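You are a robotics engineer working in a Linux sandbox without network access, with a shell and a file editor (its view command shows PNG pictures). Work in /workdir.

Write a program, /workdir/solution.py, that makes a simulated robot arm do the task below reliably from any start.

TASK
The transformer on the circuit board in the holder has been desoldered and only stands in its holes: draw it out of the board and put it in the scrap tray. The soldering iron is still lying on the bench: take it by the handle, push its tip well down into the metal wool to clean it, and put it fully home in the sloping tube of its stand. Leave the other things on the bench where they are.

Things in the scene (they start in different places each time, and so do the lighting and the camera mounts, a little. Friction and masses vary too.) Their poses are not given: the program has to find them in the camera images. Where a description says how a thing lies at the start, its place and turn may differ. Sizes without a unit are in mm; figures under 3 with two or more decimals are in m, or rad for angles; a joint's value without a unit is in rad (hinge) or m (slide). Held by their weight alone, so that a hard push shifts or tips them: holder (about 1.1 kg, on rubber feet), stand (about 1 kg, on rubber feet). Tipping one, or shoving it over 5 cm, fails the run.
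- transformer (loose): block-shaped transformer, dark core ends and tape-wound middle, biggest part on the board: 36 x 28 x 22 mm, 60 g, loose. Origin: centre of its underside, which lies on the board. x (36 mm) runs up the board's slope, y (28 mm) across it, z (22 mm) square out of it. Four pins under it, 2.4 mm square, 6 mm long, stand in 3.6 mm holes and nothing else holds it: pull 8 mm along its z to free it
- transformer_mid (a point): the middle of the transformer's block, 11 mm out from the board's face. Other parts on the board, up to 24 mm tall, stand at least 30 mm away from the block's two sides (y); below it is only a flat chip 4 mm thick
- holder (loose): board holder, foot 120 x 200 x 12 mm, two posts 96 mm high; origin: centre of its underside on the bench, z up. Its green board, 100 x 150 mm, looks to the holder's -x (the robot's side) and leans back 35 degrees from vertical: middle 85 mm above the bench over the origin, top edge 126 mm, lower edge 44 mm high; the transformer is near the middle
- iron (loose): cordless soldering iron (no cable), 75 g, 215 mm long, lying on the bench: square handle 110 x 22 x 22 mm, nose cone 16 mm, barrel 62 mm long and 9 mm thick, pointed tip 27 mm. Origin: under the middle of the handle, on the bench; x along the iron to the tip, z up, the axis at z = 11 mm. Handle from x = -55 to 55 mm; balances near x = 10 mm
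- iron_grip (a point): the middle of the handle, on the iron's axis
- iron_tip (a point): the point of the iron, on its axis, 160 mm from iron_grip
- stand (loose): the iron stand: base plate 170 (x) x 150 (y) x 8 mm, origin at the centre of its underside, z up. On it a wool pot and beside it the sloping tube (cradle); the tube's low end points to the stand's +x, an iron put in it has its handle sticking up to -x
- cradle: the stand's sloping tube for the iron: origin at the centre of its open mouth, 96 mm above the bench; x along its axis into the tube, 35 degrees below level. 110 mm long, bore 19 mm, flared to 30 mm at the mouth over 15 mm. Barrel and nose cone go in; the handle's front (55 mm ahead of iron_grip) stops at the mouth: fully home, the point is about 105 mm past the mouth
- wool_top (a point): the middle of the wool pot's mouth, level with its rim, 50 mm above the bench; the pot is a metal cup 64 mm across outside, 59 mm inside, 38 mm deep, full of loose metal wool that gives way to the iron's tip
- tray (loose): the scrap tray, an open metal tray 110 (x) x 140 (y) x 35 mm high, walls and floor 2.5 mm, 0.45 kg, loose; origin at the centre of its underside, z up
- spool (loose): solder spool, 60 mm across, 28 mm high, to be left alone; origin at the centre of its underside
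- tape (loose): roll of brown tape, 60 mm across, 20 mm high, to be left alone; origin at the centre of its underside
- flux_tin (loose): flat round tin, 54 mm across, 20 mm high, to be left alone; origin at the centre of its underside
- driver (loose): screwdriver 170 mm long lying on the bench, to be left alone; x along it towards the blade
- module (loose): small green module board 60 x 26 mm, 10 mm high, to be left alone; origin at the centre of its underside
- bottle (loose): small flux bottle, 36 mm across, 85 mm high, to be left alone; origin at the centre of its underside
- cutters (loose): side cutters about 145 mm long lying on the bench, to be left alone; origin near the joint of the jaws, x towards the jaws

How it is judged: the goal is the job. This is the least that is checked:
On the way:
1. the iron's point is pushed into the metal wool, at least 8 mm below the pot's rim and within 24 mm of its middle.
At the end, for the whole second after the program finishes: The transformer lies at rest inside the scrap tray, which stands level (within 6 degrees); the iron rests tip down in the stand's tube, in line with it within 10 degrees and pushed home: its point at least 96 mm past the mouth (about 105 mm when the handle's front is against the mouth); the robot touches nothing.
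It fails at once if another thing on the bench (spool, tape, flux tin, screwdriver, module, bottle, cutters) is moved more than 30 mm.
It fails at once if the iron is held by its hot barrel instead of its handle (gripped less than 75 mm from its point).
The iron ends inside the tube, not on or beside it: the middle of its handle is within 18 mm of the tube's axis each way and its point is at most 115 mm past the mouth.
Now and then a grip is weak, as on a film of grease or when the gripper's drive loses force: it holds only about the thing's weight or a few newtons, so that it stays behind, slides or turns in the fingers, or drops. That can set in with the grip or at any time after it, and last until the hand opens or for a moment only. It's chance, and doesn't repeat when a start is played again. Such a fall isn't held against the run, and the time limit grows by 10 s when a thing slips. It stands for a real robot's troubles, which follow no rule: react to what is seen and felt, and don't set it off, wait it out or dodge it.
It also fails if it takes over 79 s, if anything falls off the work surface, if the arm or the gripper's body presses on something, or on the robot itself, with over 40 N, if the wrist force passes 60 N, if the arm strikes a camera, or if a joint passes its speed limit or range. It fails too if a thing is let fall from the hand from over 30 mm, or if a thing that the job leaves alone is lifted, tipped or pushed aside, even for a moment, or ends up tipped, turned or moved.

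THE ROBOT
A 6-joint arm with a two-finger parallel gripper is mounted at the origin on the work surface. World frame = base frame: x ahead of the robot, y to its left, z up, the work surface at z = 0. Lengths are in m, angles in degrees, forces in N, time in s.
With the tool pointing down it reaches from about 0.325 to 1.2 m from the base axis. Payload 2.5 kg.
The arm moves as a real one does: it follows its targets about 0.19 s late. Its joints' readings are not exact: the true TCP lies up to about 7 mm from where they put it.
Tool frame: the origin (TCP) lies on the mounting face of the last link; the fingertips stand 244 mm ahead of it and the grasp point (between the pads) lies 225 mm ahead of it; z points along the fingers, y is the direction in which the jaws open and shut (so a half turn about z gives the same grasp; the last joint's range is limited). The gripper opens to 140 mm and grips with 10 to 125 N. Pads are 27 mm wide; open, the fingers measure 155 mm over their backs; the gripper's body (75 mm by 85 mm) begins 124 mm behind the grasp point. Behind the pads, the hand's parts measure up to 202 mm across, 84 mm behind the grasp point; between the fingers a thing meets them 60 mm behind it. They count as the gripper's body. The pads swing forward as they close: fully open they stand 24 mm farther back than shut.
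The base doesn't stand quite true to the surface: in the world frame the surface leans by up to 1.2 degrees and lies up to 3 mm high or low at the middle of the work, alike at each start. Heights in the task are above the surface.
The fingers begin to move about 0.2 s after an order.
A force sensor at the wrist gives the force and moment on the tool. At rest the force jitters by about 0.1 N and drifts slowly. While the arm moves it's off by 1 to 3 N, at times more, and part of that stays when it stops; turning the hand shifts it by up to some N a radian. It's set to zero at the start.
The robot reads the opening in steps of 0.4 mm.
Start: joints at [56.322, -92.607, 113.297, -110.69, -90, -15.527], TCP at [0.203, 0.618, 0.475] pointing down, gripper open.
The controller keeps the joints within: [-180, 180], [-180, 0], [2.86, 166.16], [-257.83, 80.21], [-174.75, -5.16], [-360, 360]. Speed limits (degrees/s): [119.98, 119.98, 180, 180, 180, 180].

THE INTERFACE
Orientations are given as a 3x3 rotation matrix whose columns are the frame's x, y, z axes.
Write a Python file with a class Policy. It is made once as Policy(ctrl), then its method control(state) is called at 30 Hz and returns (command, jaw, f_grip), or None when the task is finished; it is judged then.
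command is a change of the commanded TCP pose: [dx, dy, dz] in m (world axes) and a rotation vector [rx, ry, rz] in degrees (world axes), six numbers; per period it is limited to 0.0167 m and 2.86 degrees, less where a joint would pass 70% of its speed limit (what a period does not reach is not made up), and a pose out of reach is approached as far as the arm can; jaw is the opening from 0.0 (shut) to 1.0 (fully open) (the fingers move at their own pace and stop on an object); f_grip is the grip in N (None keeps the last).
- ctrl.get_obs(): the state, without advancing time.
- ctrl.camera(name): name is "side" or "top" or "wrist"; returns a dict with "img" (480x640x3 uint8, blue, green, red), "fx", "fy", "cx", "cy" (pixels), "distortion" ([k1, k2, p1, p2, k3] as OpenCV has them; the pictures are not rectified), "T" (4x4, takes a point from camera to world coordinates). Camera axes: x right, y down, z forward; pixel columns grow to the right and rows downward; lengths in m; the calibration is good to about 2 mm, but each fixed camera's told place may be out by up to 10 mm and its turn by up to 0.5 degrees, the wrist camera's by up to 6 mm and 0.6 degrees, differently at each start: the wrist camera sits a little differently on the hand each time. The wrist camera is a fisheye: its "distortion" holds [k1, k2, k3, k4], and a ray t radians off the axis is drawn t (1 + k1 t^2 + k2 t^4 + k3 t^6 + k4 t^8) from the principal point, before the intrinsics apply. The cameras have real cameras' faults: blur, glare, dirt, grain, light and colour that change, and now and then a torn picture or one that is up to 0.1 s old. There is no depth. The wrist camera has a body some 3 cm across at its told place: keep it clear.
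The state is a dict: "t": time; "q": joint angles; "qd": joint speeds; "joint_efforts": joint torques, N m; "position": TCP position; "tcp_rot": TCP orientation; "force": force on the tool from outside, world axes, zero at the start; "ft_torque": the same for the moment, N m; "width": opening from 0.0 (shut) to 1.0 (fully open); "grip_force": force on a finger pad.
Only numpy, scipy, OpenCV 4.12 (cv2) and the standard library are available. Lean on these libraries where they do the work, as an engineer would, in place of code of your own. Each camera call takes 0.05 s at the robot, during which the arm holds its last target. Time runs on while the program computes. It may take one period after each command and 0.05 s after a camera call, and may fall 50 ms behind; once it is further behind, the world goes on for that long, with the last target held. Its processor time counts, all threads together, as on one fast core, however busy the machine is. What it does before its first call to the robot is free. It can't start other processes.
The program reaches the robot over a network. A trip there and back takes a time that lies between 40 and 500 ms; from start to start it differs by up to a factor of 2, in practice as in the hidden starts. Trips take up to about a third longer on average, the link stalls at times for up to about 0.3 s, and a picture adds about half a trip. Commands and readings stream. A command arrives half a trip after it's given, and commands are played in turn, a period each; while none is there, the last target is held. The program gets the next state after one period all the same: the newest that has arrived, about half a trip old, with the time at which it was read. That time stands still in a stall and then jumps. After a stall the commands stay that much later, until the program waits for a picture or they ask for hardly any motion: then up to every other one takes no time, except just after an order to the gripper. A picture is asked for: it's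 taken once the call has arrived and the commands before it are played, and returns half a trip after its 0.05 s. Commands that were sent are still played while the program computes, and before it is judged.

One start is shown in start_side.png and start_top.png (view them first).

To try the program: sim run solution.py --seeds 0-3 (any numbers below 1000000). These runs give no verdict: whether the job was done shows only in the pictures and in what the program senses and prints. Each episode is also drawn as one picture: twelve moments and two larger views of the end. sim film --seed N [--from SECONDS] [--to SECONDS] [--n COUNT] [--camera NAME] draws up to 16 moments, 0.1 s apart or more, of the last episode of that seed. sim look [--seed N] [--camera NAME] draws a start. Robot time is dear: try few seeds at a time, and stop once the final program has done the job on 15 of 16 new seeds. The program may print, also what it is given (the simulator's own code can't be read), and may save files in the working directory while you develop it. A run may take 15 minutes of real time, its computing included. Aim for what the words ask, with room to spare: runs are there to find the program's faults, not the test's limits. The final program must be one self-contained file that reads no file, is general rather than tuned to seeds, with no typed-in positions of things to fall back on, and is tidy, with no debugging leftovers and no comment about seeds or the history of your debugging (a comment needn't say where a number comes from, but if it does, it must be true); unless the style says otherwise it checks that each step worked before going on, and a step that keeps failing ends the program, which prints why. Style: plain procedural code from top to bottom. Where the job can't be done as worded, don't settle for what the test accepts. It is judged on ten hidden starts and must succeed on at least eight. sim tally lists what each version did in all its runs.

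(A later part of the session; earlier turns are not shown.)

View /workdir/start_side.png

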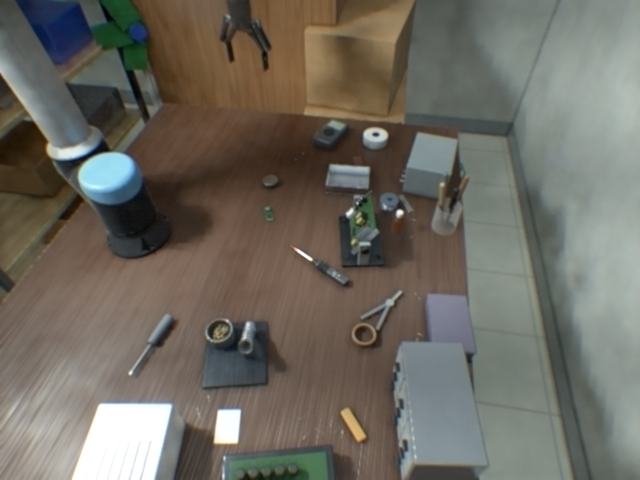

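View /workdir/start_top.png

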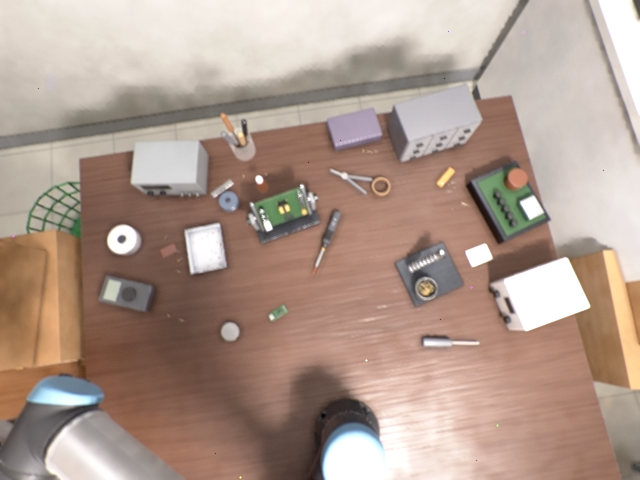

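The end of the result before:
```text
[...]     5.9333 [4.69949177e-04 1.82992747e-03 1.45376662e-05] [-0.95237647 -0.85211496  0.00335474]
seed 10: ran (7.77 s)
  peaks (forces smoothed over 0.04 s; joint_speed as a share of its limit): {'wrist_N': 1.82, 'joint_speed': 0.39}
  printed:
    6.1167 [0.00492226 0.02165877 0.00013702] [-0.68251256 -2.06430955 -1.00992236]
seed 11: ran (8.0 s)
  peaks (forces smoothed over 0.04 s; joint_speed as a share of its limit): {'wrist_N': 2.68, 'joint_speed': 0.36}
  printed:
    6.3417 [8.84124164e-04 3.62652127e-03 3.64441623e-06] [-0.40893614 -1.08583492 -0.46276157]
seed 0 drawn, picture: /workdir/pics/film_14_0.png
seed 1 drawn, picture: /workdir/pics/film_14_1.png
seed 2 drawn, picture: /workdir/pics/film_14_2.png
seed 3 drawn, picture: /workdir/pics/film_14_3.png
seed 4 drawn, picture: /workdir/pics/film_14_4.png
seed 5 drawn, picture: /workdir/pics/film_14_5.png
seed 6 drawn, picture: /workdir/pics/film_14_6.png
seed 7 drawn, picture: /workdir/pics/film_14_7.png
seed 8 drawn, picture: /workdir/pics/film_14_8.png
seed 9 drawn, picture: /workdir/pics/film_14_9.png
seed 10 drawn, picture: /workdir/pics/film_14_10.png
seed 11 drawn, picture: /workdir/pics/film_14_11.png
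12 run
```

```bash
cd /workdir; python3 - <<'E'
import cv2,numpy as np,pickle,glob
D=[pickle.load(open(f,'rb')) for f in sorted(glob.glob('data/a_*'))]
cv2.imwrite('pics/m.png',np.vstack([np.hstack([D[i]['w%d'%k]['img'] for k in range(3)]) for i in (0,2,9,11)]))
for d in D[:3]:
  for k in range(3):
    w=d['w%d'%k];st=w['st'];print(st['t'],st['position'],w['T'][:3,3])
L=D[0]['log']
for st,p,R in L[::6]: print(round(st['t'],3),(st['position']-p).round(4),st['force'].round(1))
E
```

View /workdir/pics/m.png

```text
2.7833 [0.44991501 0.27013937 0.42005464] [0.53313861 0.2869128  0.40056704]
4.5417 [ 0.49998817 -0.02981252  0.42004104] [ 0.58330476 -0.01302001  0.40051999]
6.1583 [ 0.45005071 -0.29979752  0.4200078 ] [ 0.53348499 -0.28296305  0.40051424]
2.675 [0.44993121 0.27012385 0.42002363] [0.53314132 0.28689132 0.40056292]
4.4 [ 0.49998766 -0.0298319   0.42001892] [ 0.58330749 -0.01303423  0.40051584]
6.0 [ 0.45004977 -0.29978408  0.41999384] [ 0.53348753 -0.28298466  0.40051017]
2.9417 [0.44997349 0.27007274 0.42008794] [0.53315371 0.28688764 0.40059009]
4.7333 [ 0.50000016 -0.0298548   0.42002098] [ 0.58331962 -0.01303685  0.40054319]
6.4 [ 0.4500665  -0.29983517  0.41998977] [ 0.53349974 -0.28298707  0.40053757]
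0.0 [0. 0. 0.] [0. 0. 0.]
0.775 [-0.0106  0.0149  0.0023] [-0.5  0.3  0.2]
0.975 [-0.0329  0.0464  0.0074] [-1.9  0.6 -0.3]
1.167 [-0.053   0.0751  0.012 ] [ 0.2  0.6 -0.8]
1.375 [-0.0634  0.0907  0.0146] [-0.2  2.7 -1.6]
1.575 [-0.0659  0.0952  0.0153] [-0.4  0.5 -0.3]
1.775 [-0.0602  0.0874  0.014 ] [ 0.4  1.1 -1.1]
1.967 [-0.0477  0.0697  0.0111] [ 3.2 -2.8 -0.5]
2.175 [-0.0237  0.0349  0.0055] [ 0.4 -1.9 -0. ]
2.358 [-0.006   0.0091  0.0014] [ 1.6 -2.2 -0.7]
2.575 [-0.0007  0.0011  0.0002] [ 1.4 -1.7  0.1]
2.992 [-0.0041  0.0246  0.    ] [ 1.3 -1.2 -0.2]
3.183 [-0.0122  0.0736  0.    ] [ 1.  -0.4 -0.5]
3.392 [-1.650e-02  1.038e-01  1.000e-04] [ 0.1 -1.   0.4]
3.592 [-1.650e-02  1.083e-01  1.000e-04] [ 0.7 -0.6 -0. ]
3.792 [-0.0123  0.0844  0.0001] [ 1.5 -3.2  0.4]
4.0 [-0.0046  0.0341  0.0001] [ 0.5 -1.9 -0.4]
4.2 [-0.0007  0.0059  0.    ] [ 2.  -2.8  0.4]
4.608 [0.0006 0.0035 0.    ] [ 1.3 -1.4 -0.1]
4.8 [0.0085 0.0462 0.    ] [ 1.3 -0.7 -0.4]
5.008 [0.0179 0.0951 0.    ] [ 2.9 -0.7  0.1]
5.208 [2.220e-02 1.136e-01 1.000e-04] [ 2.1 -2.7 -1. ]
5.408 [0.0193 0.0947 0.0001] [ 0.1 -0.1 -2.1]
5.608 [0.0089 0.0408 0.0002] [ 1.3 -2.2  0.4]
5.808 [0.0017 0.0072 0.0001] [ 1.6 -2.6  0.4]
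```

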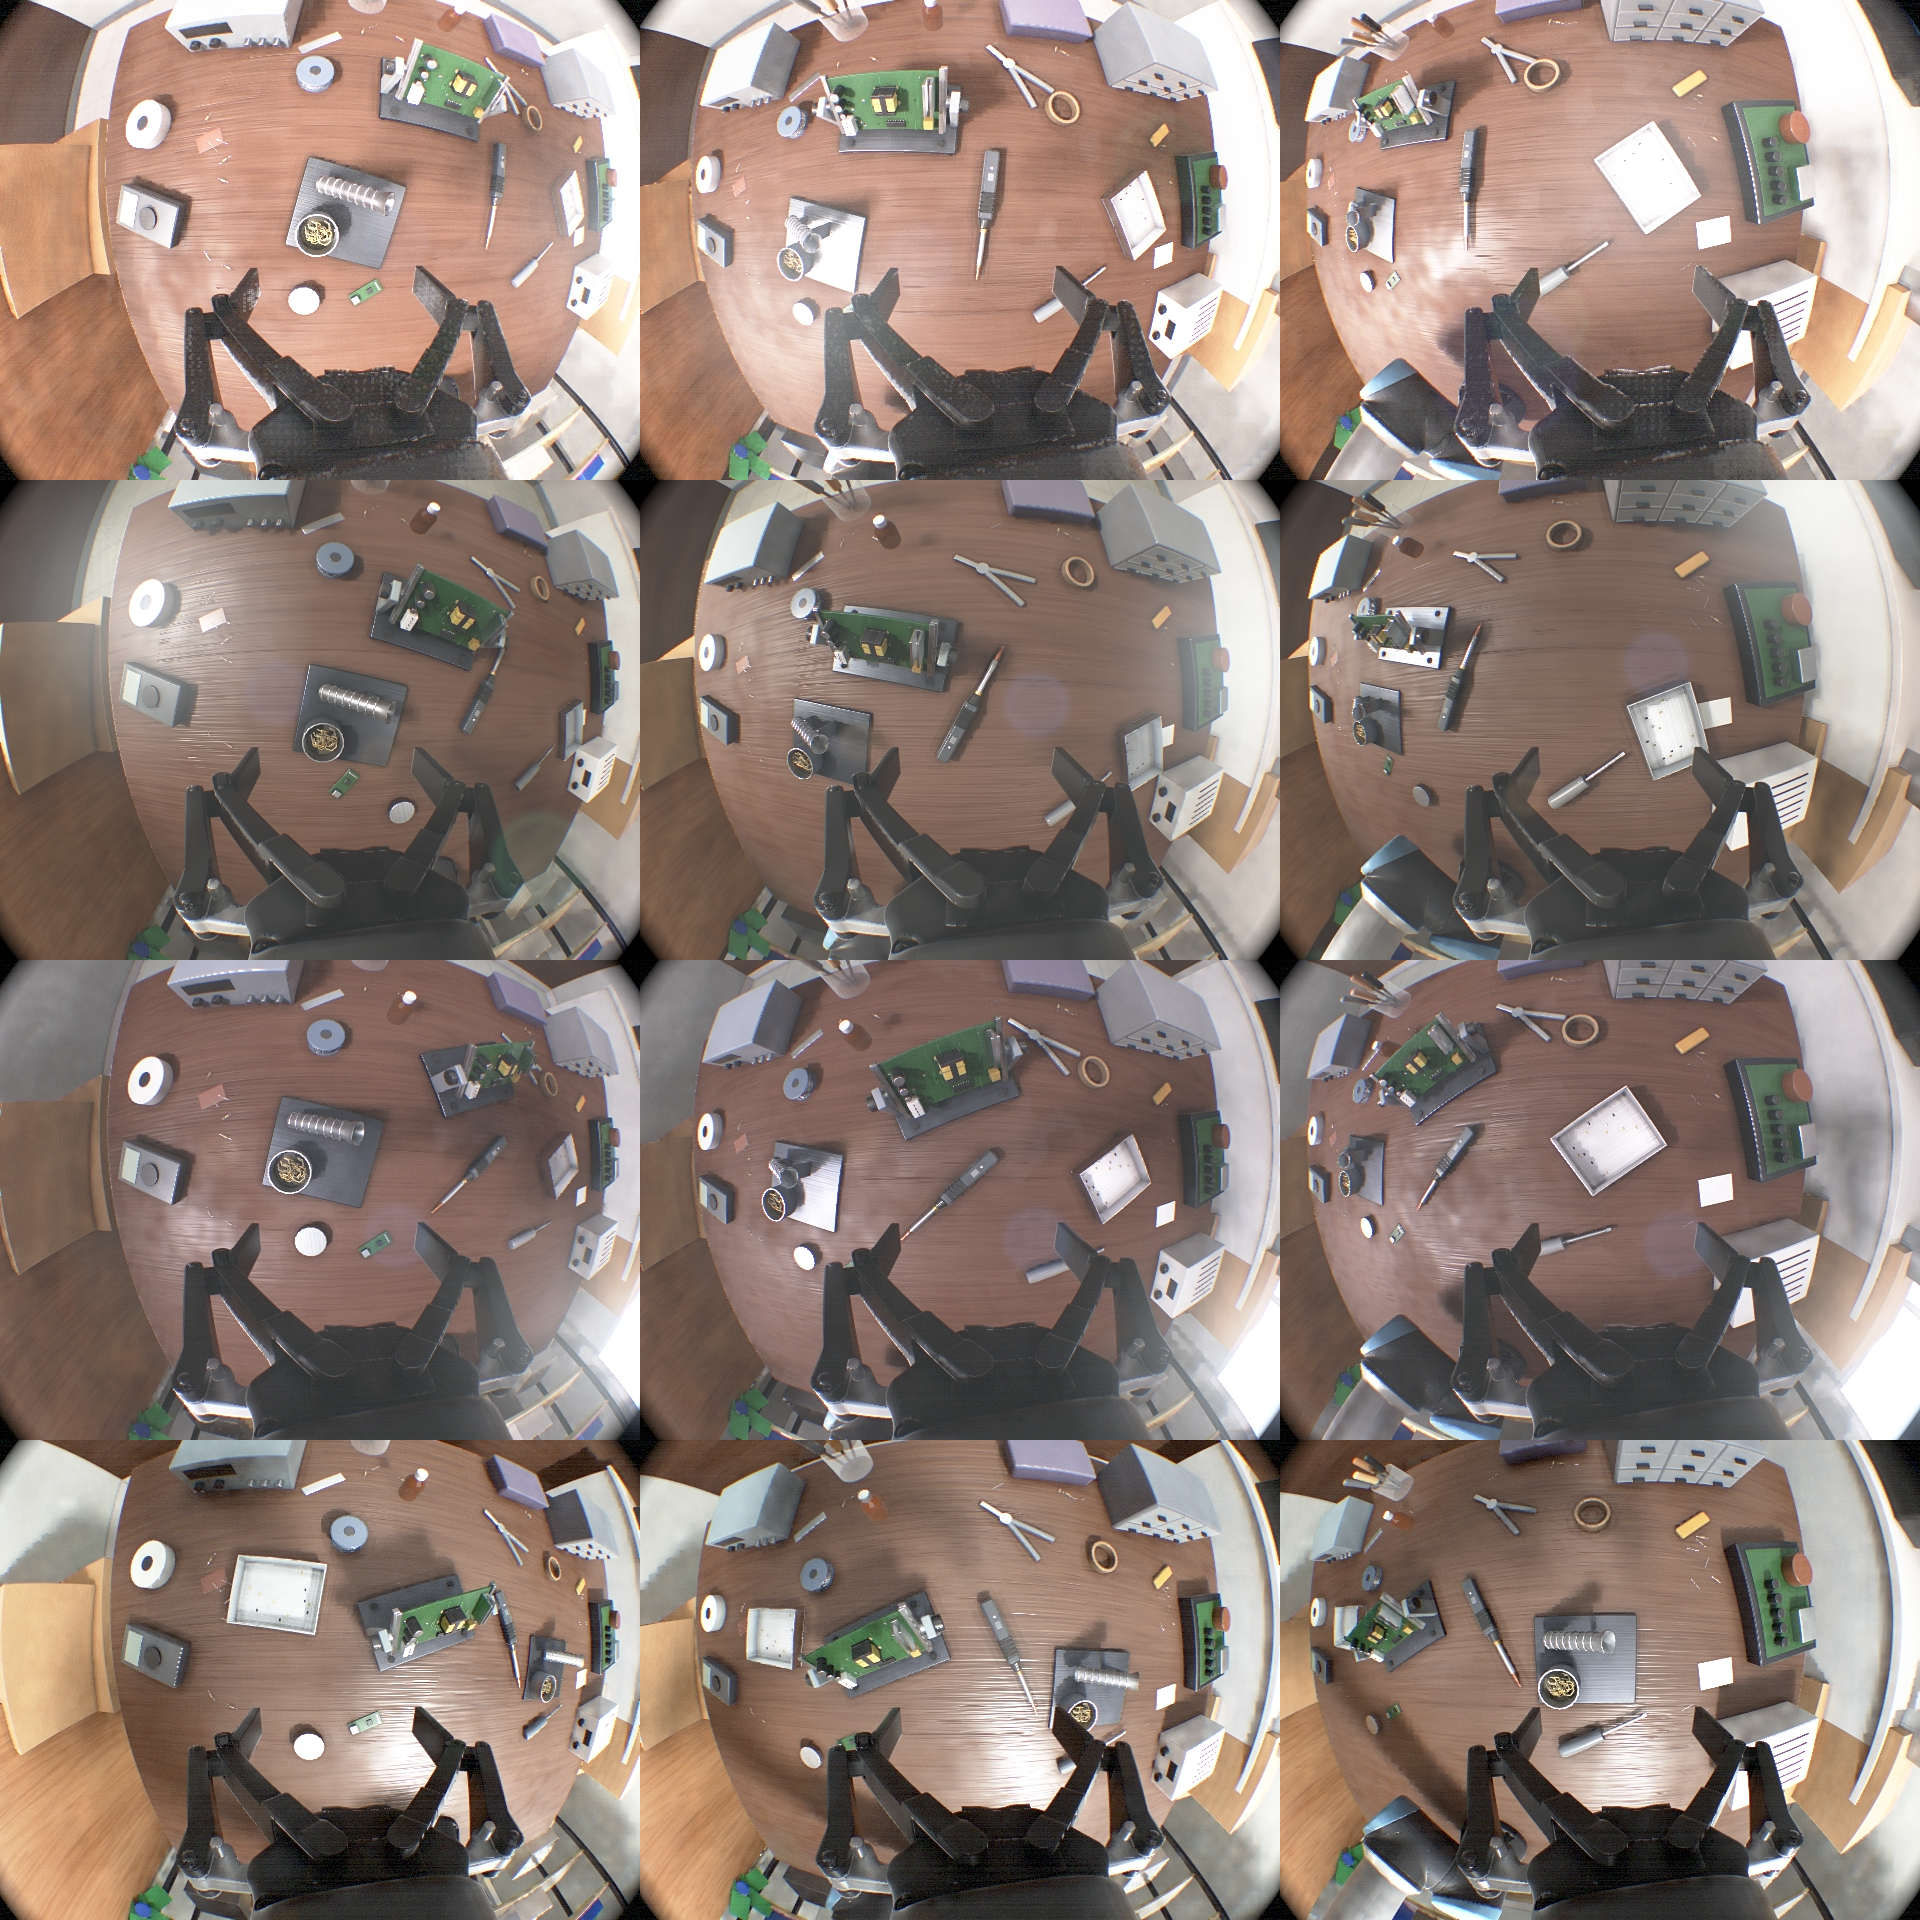

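```bash
cd /workdir; cat > dev/c0.py <<'E'
import cv2,numpy as np,pickle,glob
def project(v,P):
    T=v['T'];Q=(P.reshape(-1,3)-T[:3,3])@T[:3,:3]
    K=np.array([[v['fx'],0,v['cx']],[0,v['fy'],v['cy']],[0,0,1.]])
    f=cv2.fisheye.projectPoints if len(v['distortion'])==4 else cv2.projectPoints
    return f(Q[:,None],np.zeros(3),np.zeros(3),K,np.array(v['distortion']))[0].reshape(P.shape[:-1]+(2,))
def load(t): return [pickle.load(open(f,'rb')) for f in sorted(glob.glob('/workdir/data/%s_*'%t))]
E
cat > dev/t.py <<'E'
from c0 import *
D=load('a')
xs=np.arange(.9,.3,-.003);ys=np.arange(.6,-.6,-.003)
G=np.stack(np.broadcast_arrays(xs[:,None],ys[None],0.01),-1)
rows=[]
for d in [D[i] for i in (0,1,2,5,6,9,11)]:
    r=[];r2=[]
    for k in ('top','w0','w1','w2'):
        uv=project(d[k],G).astype('f4');o=cv2.remap(cv2.GaussianBlur(d[k]['img'],(0,0),.8),uv,None,1)
        r.append(o)
        f=o.astype('f4');red=(f[...,2]-f[...,1])/(f[...,2]+f[...,1]+20)
        r2.append(np.clip(red/np.median(red),0,1.3))
    r.append(cv2.cvtColor((np.max(r2[1:],0)*190).astype('u1'),8))
    rows.append(np.hstack(r))
cv2.imwrite('../pics/m.png',np.vstack(rows))
E
cd dev; python3 t.py
```

View /workdir/pics/m.png

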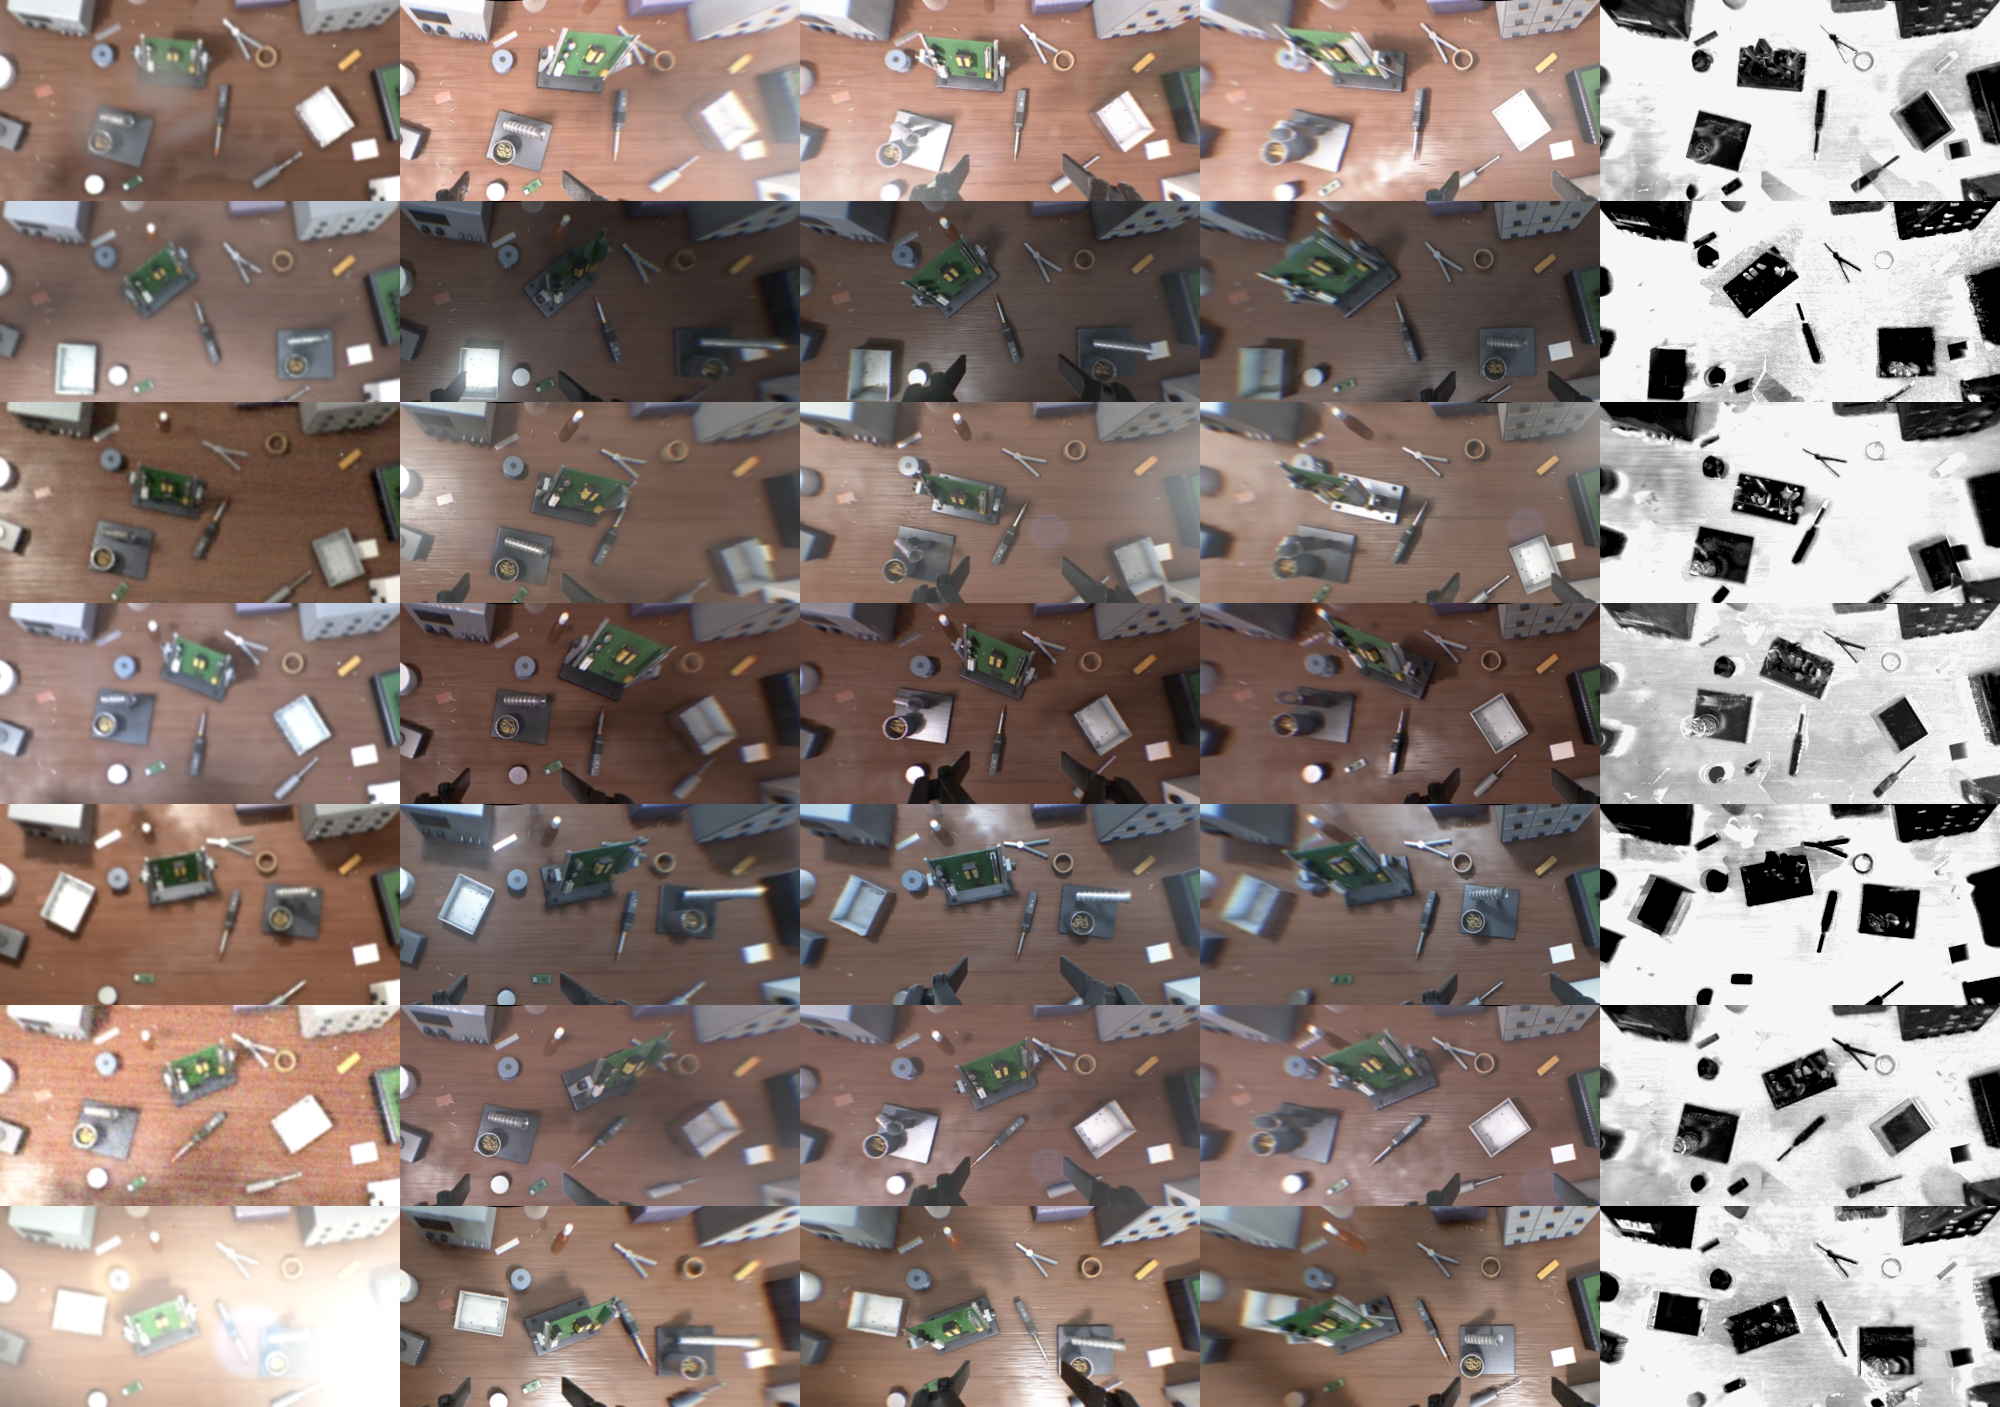

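```bash
cd /workdir/dev; cat > coarse.py <<'E'
from c0 import *
CELL=.004
XS=np.arange(.25,.95,CELL);YS=np.arange(-.62,.62,CELL)
def rect(x0,x1,y0,y1): return np.array([[x0,y0],[x1,y0],[x1,y1],[x0,y1]])
def bench_maps(views,z):
    G=np.stack(np.broadcast_arrays(XS[:,None],YS[None],z),-1)
    reds=[];ed=0
    for v in views:
        uv=cv2.resize(project(v,G[::4,::4]).astype('f4'),None,fx=4,fy=4)
        uv=project(v,G).astype('f4')
        f=cv2.remap(cv2.GaussianBlur(v['img'],(0,0),.9),uv,None,1,borderMode=cv2.BORDER_REPLICATE).astype('f4')
        red=(f[...,2]-f[...,1])/(f[...,2]+f[...,1]+20)
        lo,hi=np.percentile(red,[8,60])
        red=np.clip((red-lo)/(hi-lo),0,1);reds.append(red)
        ch=np.dstack([np.log(f.mean(2)+15),red*.7])
        gx=cv2.Sobel(ch,-1,0,1,scale=1/8);gy=cv2.Sobel(ch,-1,1,0,scale=1/8)
        ed=ed+np.dstack([(gx*gx-gy*gy).sum(2),(2*gx*gy).sum(2)])/((gx*gx+gy*gy).sum(2)+.06**2)[...,None]
    reds=np.sort(reds,0)
    return np.dstack([1-(reds[-1]+reds[-2])/2,ed/len(views)])
def template(poly,yaw):
    c,s=np.cos(yaw),np.sin(yaw);P=poly@np.array([[c,s],[-s,c]])/CELL
    r=int(np.linalg.norm(poly,axis=1).max()/CELL)+6
    m=np.zeros(((2*r+1)*3,)*2,'u1');cv2.fillPoly(m,[np.int32(((P[:,::-1]+r)*3+1)*16)],255,shift=4)
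    m=cv2.resize(m,None,fx=1/3,fy=1/3,interpolation=cv2.INTER_AREA).astype('f4')/255
    ring=cv2.dilate(m,np.ones((7,7)))-m
    b=cv2.GaussianBlur(m,(0,0),.7);gx=cv2.Sobel(b,-1,0,1);gy=cv2.Sobel(b,-1,1,0)
    e=np.dstack([gx*gx-gy*gy,2*gx*gy])/(gx*gx+gy*gy).sum()
    return np.dstack([m/m.sum()-ring/ring.sum(),e*1.5]),r
def search(M,poly,yaws):
    best=np.full(M.shape[:2],-9,'f4');arg=np.zeros_like(best)
    for y in np.radians(yaws):
        t,r=template(poly,y)
        s=cv2.matchTemplate(cv2.copyMakeBorder(M,r,r,r,r,0),t,cv2.TM_CCORR)
        arg[s>best]=y;best=np.maximum(s,best)
    R=np.hypot(XS[:,None],YS[None]);best[(R<.33)|(R>.9)]=-9
    out=[]
    for k in range(2):
        i,j=np.unravel_index(best.argmax(),best.shape);out.append((XS[i],YS[j],arg[i,j],best[i,j]))
        cv2.circle(best,(int(j),int(i)),20,-9,-1)
    return out
IRON=np.array([[-55,-11],[55,-11],[71,-4.5],[140,-4.5],[140,4.5],[71,4.5],[55,11],[-55,11]])/1e3
def coarse(views):
    M=bench_maps(views,.011);M2=bench_maps(views,.035)
    return dict(holder=search(M,rect(-.06,.06,-.1,.1),range(-60,61,4)),stand=search(M,rect(-.085,.085,-.075,.075),range(50,131,4)),
      iron=search(M,IRON,range(0,360,4)),tray=search(M2,rect(-.055,.055,-.07,.07),range(0,180,5)))
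if __name__=='__main__':
    import time
    rows=[]
    for d in load('a'):
        t=time.process_time();vs=[d[k] for k in('w0','w1','w2','top')]
        r=coarse(vs);print('%.2f'%(time.process_time()-t),*['%s %.3f %.3f %4.0f %.2f/%.2f|'%(k,v[0][0],v[0][1],np.degrees(v[0][2]),v[0][3],v[1][3]) for k,v in r.items()])
        im=d['top']['img'].copy()
        for k,p,z in(('holder',rect(-.06,.06,-.1,.1),.01),('stand',rect(-.085,.085,-.075,.075),.01),('iron',IRON,.01),('tray',rect(-.055,.055,-.07,.07),.035)):
            x,y,a,_=r[k][0];c,s=np.cos(a),np.sin(a);P=p@np.array([[c,s],[-s,c]])+[x,y]
            cv2.polylines(im,[np.int32(project(d['top'],np.c_[P,[z]*len(P)]))],True,(0,255,255))
        rows.append(im[110:400,130:540])
    cv2.imwrite('../pics/m.png',np.vstack([np.hstack(rows[i:i+4]) for i in range(0,12,4)]))
E
python3 coarse.py
```

View /workdir/pics/m.png

```text
Traceback (most recent call last):
  File "/workdir/dev/coarse.py", line 51, in <module>
    r=coarse(vs);print('%.2f'%(time.process_time()-t),*['%s %.3f %.3f %4.0f %.2f/%.2f|'%(k,v[0][0],v[0][1],np.degrees(v[0][2]),v[0][3],v[1][3]) for k,v in r.items()])
  File "/workdir/dev/coarse.py", line 44, in coarse
    return dict(holder=search(M,rect(-.06,.06,-.1,.1),range(-60,61,4)),stand=search(M,rect(-.085,.085,-.075,.075),range(50,131,4)),
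                       ~~~~~~^^^^^^^^^^^^^^^^^^^^^^^^^^^^^^^^^^^^^^^^^
  File "/workdir/dev/coarse.py", line 33, in search
    s=cv2.matchTemplate(cv2.copyMakeBorder(M,r,r,r,r,0),t,cv2.TM_CCORR)
cv2.error: OpenCV(4.12.0) /io/opencv/modules/imgproc/src/templmatch.cpp:1168: error: (-215:Assertion failed) (depth == CV_8U || depth == CV_32F) && type == _templ.type() && _img.dims() <= 2 in function 'matchTemplate'
```

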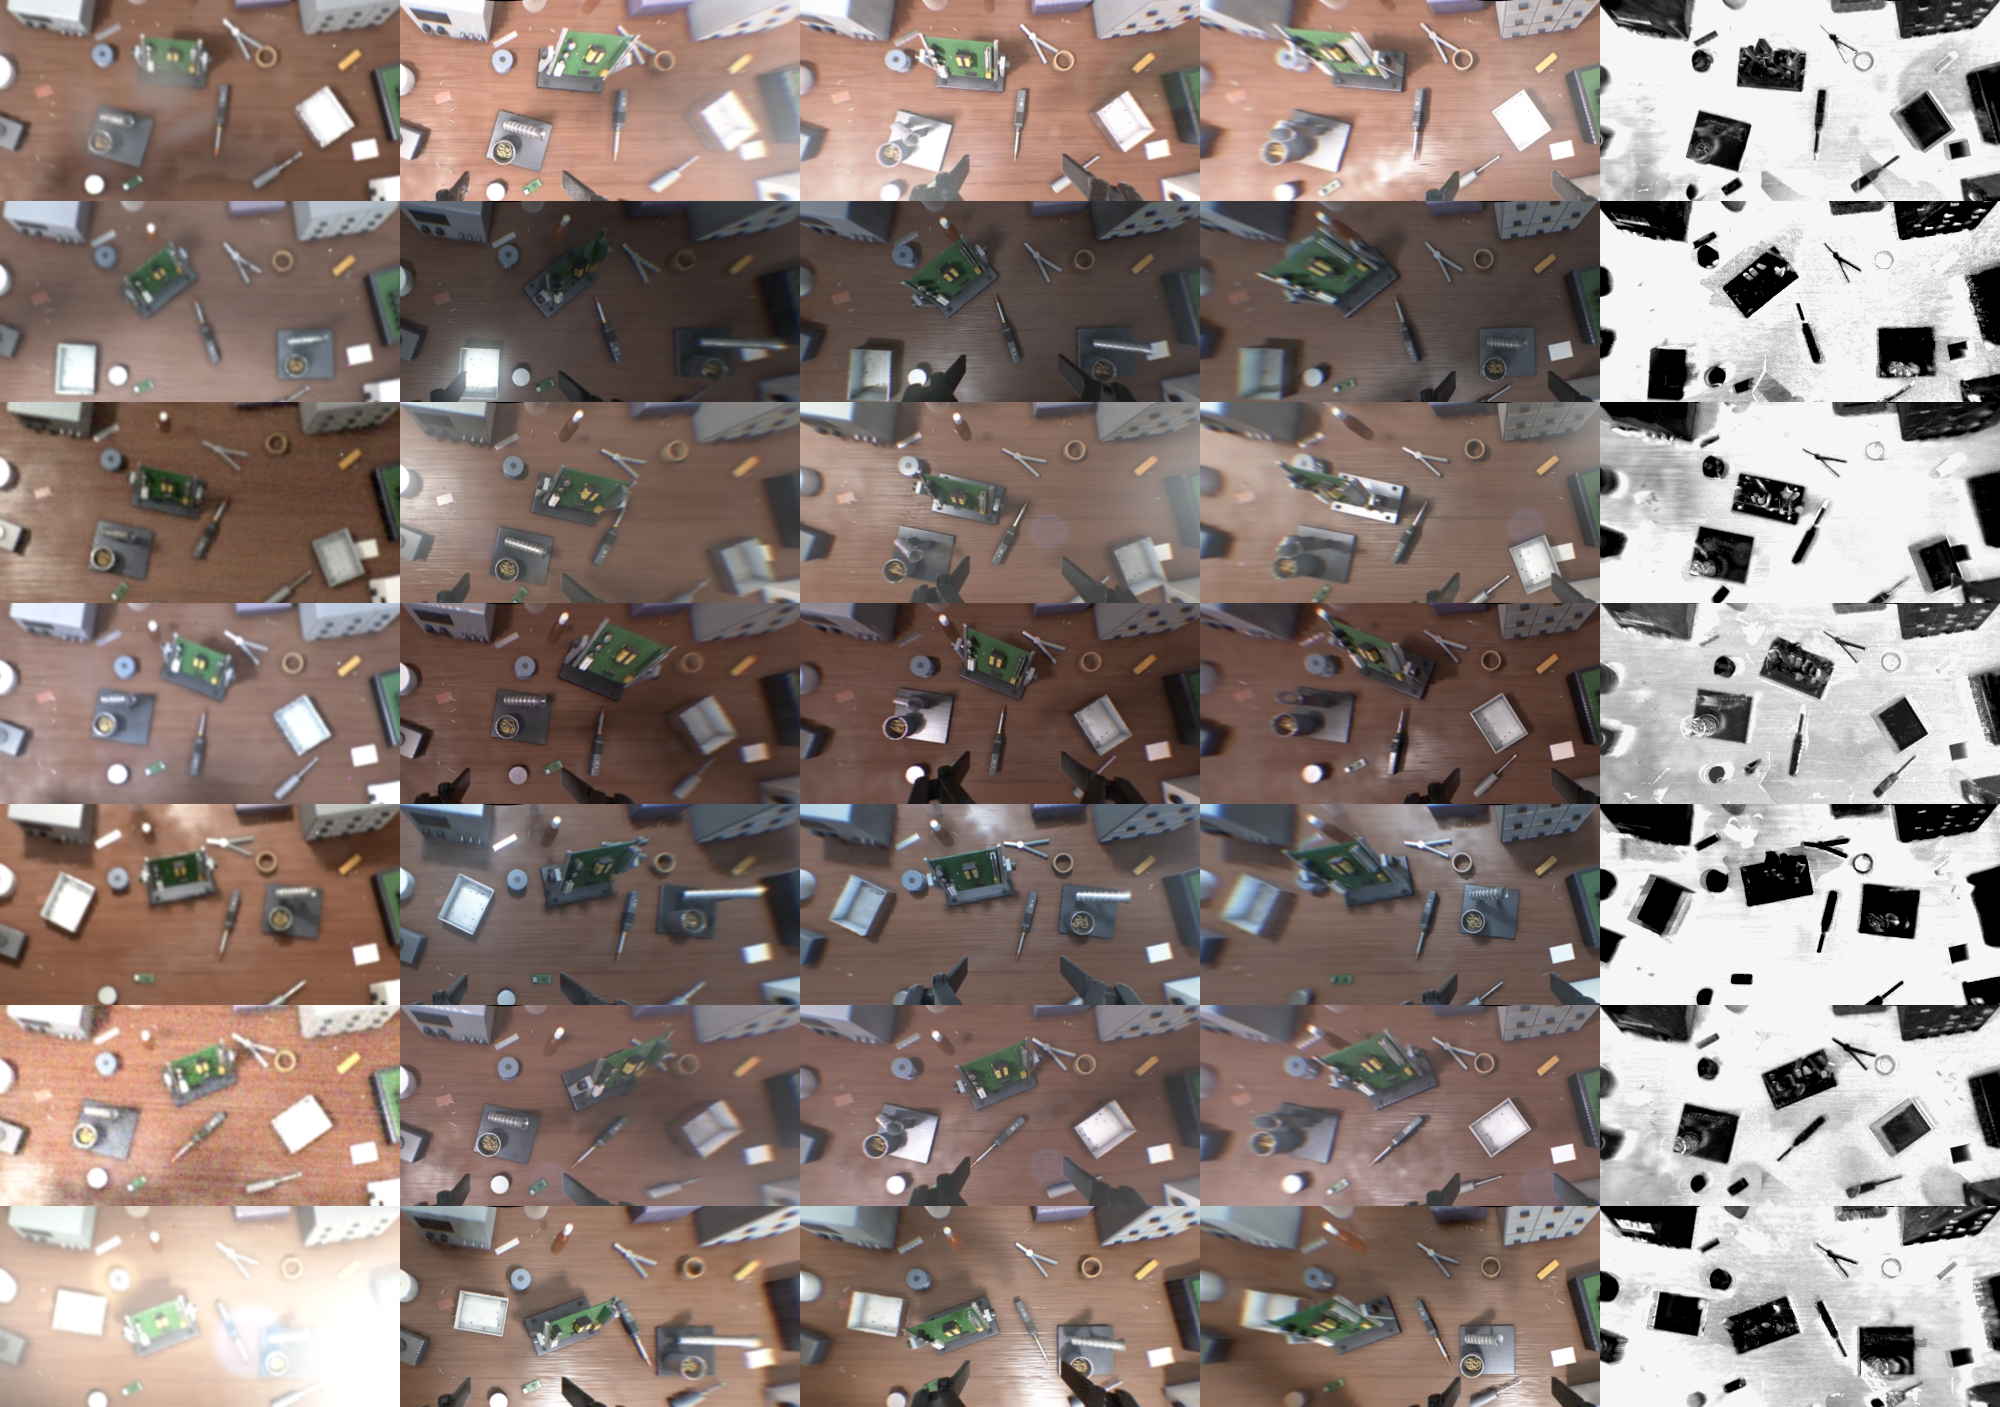

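```bash
cd /workdir/dev; sed -i 's/ed\/len(views)\])/ed\/len(views)]).astype("f4")/; /G\[::4,::4\]/d' coarse.py; python3 coarse.py
```

View /workdir/pics/m.png

```text
1.40 holder 0.694 0.088   -4 1.21/1.02| stand 0.478 0.244   74 1.66/1.07| iron 0.582 -0.064  172 1.56/1.23| tray 0.538 -0.356  125 1.61/1.09|
1.41 holder 0.658 0.120   40 1.44/0.90| stand 0.446 -0.316   90 1.57/1.08| iron 0.466 -0.036   20 1.56/1.23| tray 0.394 0.364   85 1.69/0.98|
1.35 holder 0.610 0.096  -12 1.34/0.91| stand 0.442 0.236   78 1.52/0.87| iron 0.466 -0.008  332 1.43/1.03| tray 0.422 -0.396  110 1.45/0.94|
1.41 holder 0.654 -0.080    0 1.31/0.98| stand 0.610 0.220   90 1.57/1.06| iron 0.538 0.020  100 1.67/1.21| tray 0.462 -0.204   70 1.72/1.12|
1.29 holder 0.706 -0.040   -8 1.13/0.95| stand 0.538 -0.300   90 1.35/1.14| iron 0.594 0.092  236 1.66/1.17| tray 0.534 0.380  165 1.84/1.04|
1.26 holder 0.702 0.008  -24 1.29/1.16| stand 0.562 0.236   82 1.72/1.12| iron 0.434 0.016  352 1.58/1.15| tray 0.538 -0.292  120 1.82/1.01|
1.27 holder 0.670 0.072   12 1.25/1.06| stand 0.578 -0.268   82 1.67/1.19| iron 0.590 -0.092  164 1.55/1.38| tray 0.598 0.396   65 1.91/1.13|
1.29 holder 0.662 -0.032   -4 1.11/0.97| stand 0.566 0.412  102 1.27/0.91| iron 0.530 0.068  228 1.21/1.10| tray 0.466 -0.300  125 1.71/0.91|
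1.34 holder 0.674 -0.004   -4 1.24/1.03| stand 0.450 0.272   82 1.70/1.08| iron 0.418 0.012    4 1.32/1.06| tray 0.570 -0.180   50 1.98/1.11|
1.38 holder 0.678 0.004   24 1.25/0.93| stand 0.518 0.284   78 1.61/1.05| iron 0.530 -0.032  132 1.44/1.06| tray 0.534 -0.296   35 1.82/0.98|
1.35 holder 0.686 -0.116  -12 1.17/0.97| stand 0.486 -0.256   86 1.43/1.12| iron 0.426 -0.032  356 1.43/1.16| tray 0.614 0.220  120 1.85/1.15|
1.34 holder 0.542 0.116   20 1.63/1.25| stand 0.466 -0.256   90 1.37/1.00| iron 0.566 -0.076  208 1.53/1.07| tray 0.578 0.352  170 1.89/1.00|
```

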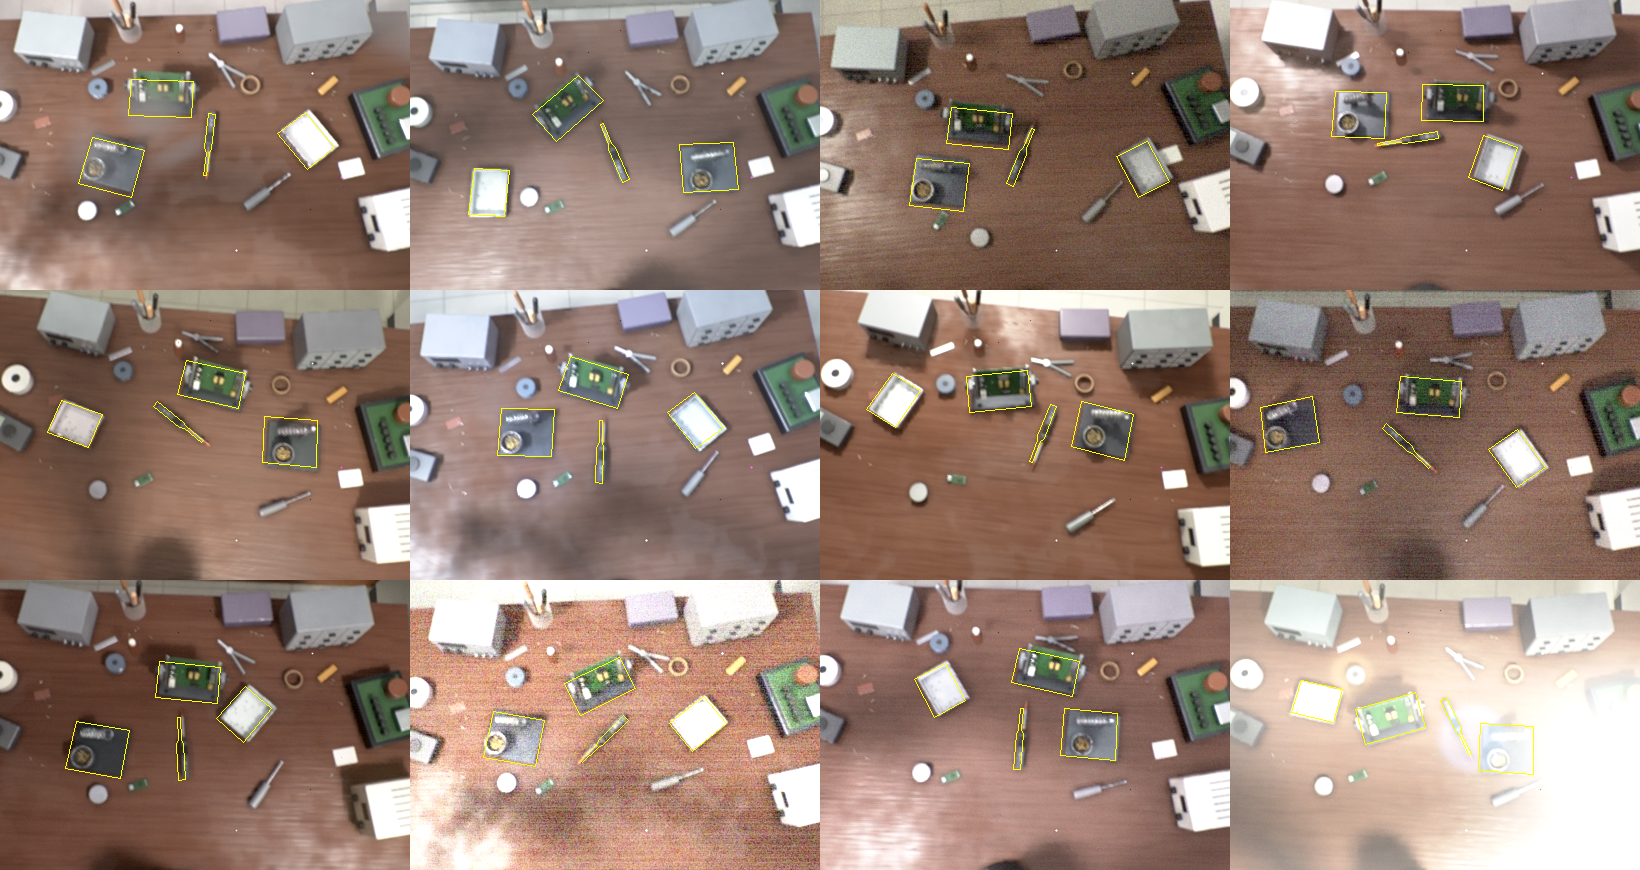

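```bash
cd /workdir; (sed -n '2,5p' dev/c0.py | sed '1i import cv2,numpy as np'; sed -n 6p dev/c0.py; sed -n '2,/^if __name/p' dev/coarse.py | head -n -1; cat dev/mot.txt; cat <<'E'
    def at(s,g,R): yield from s.move(np.array(g)-R[:,2]*.225,R); yield from s.wait(12)
    def run(s):
        s.snap('top','top')
        for i,(p,y) in enumerate([((.43,.27,.42),0),((.43,-.0,.42),0),((.43,-.27,.42),0)]):
            yield from s.move(p,down(y))
            yield from s.wait(12)
            s.snap('w%d'%i)
        r=coarse([s.D[k] for k in('w0','w1','w2','top')]); s.D['r']=r
        x,y,a,_=r['stand'][0]; A=Rot.from_euler('z',a).as_matrix(); o=np.array([x,y,0]); a=np.degrees(a)
        yield from s.at(o+A@[-.07,0,.2],down(a-45)); s.snap('s0')
        yield from s.at(o+A@[-.04-.18*.82,-.035,.096+.18*.574],down(a,-35)); s.snap('s1')
        yield from s.at(o+A@[-.04-.09*.82,-.035,.096+.1*.574+.02],down(a,-35)); s.snap('s2')
        yield from s.at(o+A@[.04-.19*.574,.035,.05+.19*.82],down(a,-55)); s.snap('s3')
        x,y,a,_=r['holder'][0]; A=Rot.from_euler('z',a).as_matrix(); o=np.array([x,y,0]); a=np.degrees(a)
        yield from s.at(o+A@[-.12,0,.25],down(a,20)); s.snap('h0')
        yield from s.at(o+A@[-.1*.82,0,.085+.1*.574],down(a,55)); s.snap('h1')
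        s.jaw=.37
        yield from s.at(o+A@[-.065*.82,0,.085+.065*.574],down(a,55)); yield from s.wait(15); s.snap('h2')
        s.jaw=0
        yield from s.at(o+A@[-.12,0,.25],down(a,20)); s.snap('h3')
        s.jaw=.37
        x,y,a,_=r['iron'][0]; A=Rot.from_euler('z',a).as_matrix(); o=np.array([x,y,0]); a=np.degrees(a)
        yield from s.at(o+A@[.01,0,.2],down(a)); s.snap('i0')
        yield from s.at(o+A@[.01,0,.07],down(a)); s.snap('i1')
        print(s.st['t'],s.st['position']-s.p,s.st['force'])
TAG='b'
E
) > dev/grab2.py; sim run dev/grab2.py --seeds 12-16
```

```text
seed 12: ran (25.85 s, 1.59 s of it while the program computed)
  peaks (forces smoothed over 0.04 s; joint_speed as a share of its limit): {'wrist_N': 2.58, 'joint_speed': 0.68}
  printed:
    24.2583 [ 0.00399501 -0.00119355  0.0054357 ] [-0.43847779 -0.2742757  -0.2780379 ]
seed 13: ran (26.09 s, 1.61 s of it while the program computed)
  peaks (forces smoothed over 0.04 s; joint_speed as a share of its limit): {'wrist_N': 2.56, 'joint_speed': 0.69}
  printed:
    24.55 [ 0.00741208 -0.00066643  0.01347801] [ 0.93606559 -1.07123309 -1.98614939]
seed 14: ran (23.19 s, 1.62 s of it while the program computed)
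  peaks (forces smoothed over 0.04 s; joint_speed as a share of its limit): {'wrist_N': 2.56, 'joint_speed': 0.62}
  printed:
    21.6583 [ 2.61381385e-05 -2.58828765e-05  2.11609430e-03] [ 0.00516139  0.30270182 -0.72313612]
seed 15: ran (26.67 s, 1.63 s of it while the program computed)
  peaks (forces smoothed over 0.04 s; joint_speed as a share of its limit): {'wrist_N': 2.57, 'joint_speed': 0.69}
  printed:
    24.975 [ 0.00704028 -0.00056542  0.00504743] [ 0.01013316  0.23740949 -0.75188472]
seed 16: ran (24.82 s, 1.45 s of it while the program computed)
  peaks (forces smoothed over 0.04 s; joint_speed as a share of its limit): {'wrist_N': 3.65, 'joint_speed': 0.64}
  printed:
    23.25 [0.03064643 0.00217885 0.0501336 ] [-0.2121725   1.67375071 -0.10821761]
seed 12 drawn, picture: /workdir/pics/film_19_12.png
seed 13 drawn, picture: /workdir/pics/film_19_13.png
seed 14 drawn, picture: /workdir/pics/film_19_14.png
seed 15 drawn, picture: /workdir/pics/film_19_15.png
seed 16 drawn, picture: /workdir/pics/film_19_16.png
5 run
```

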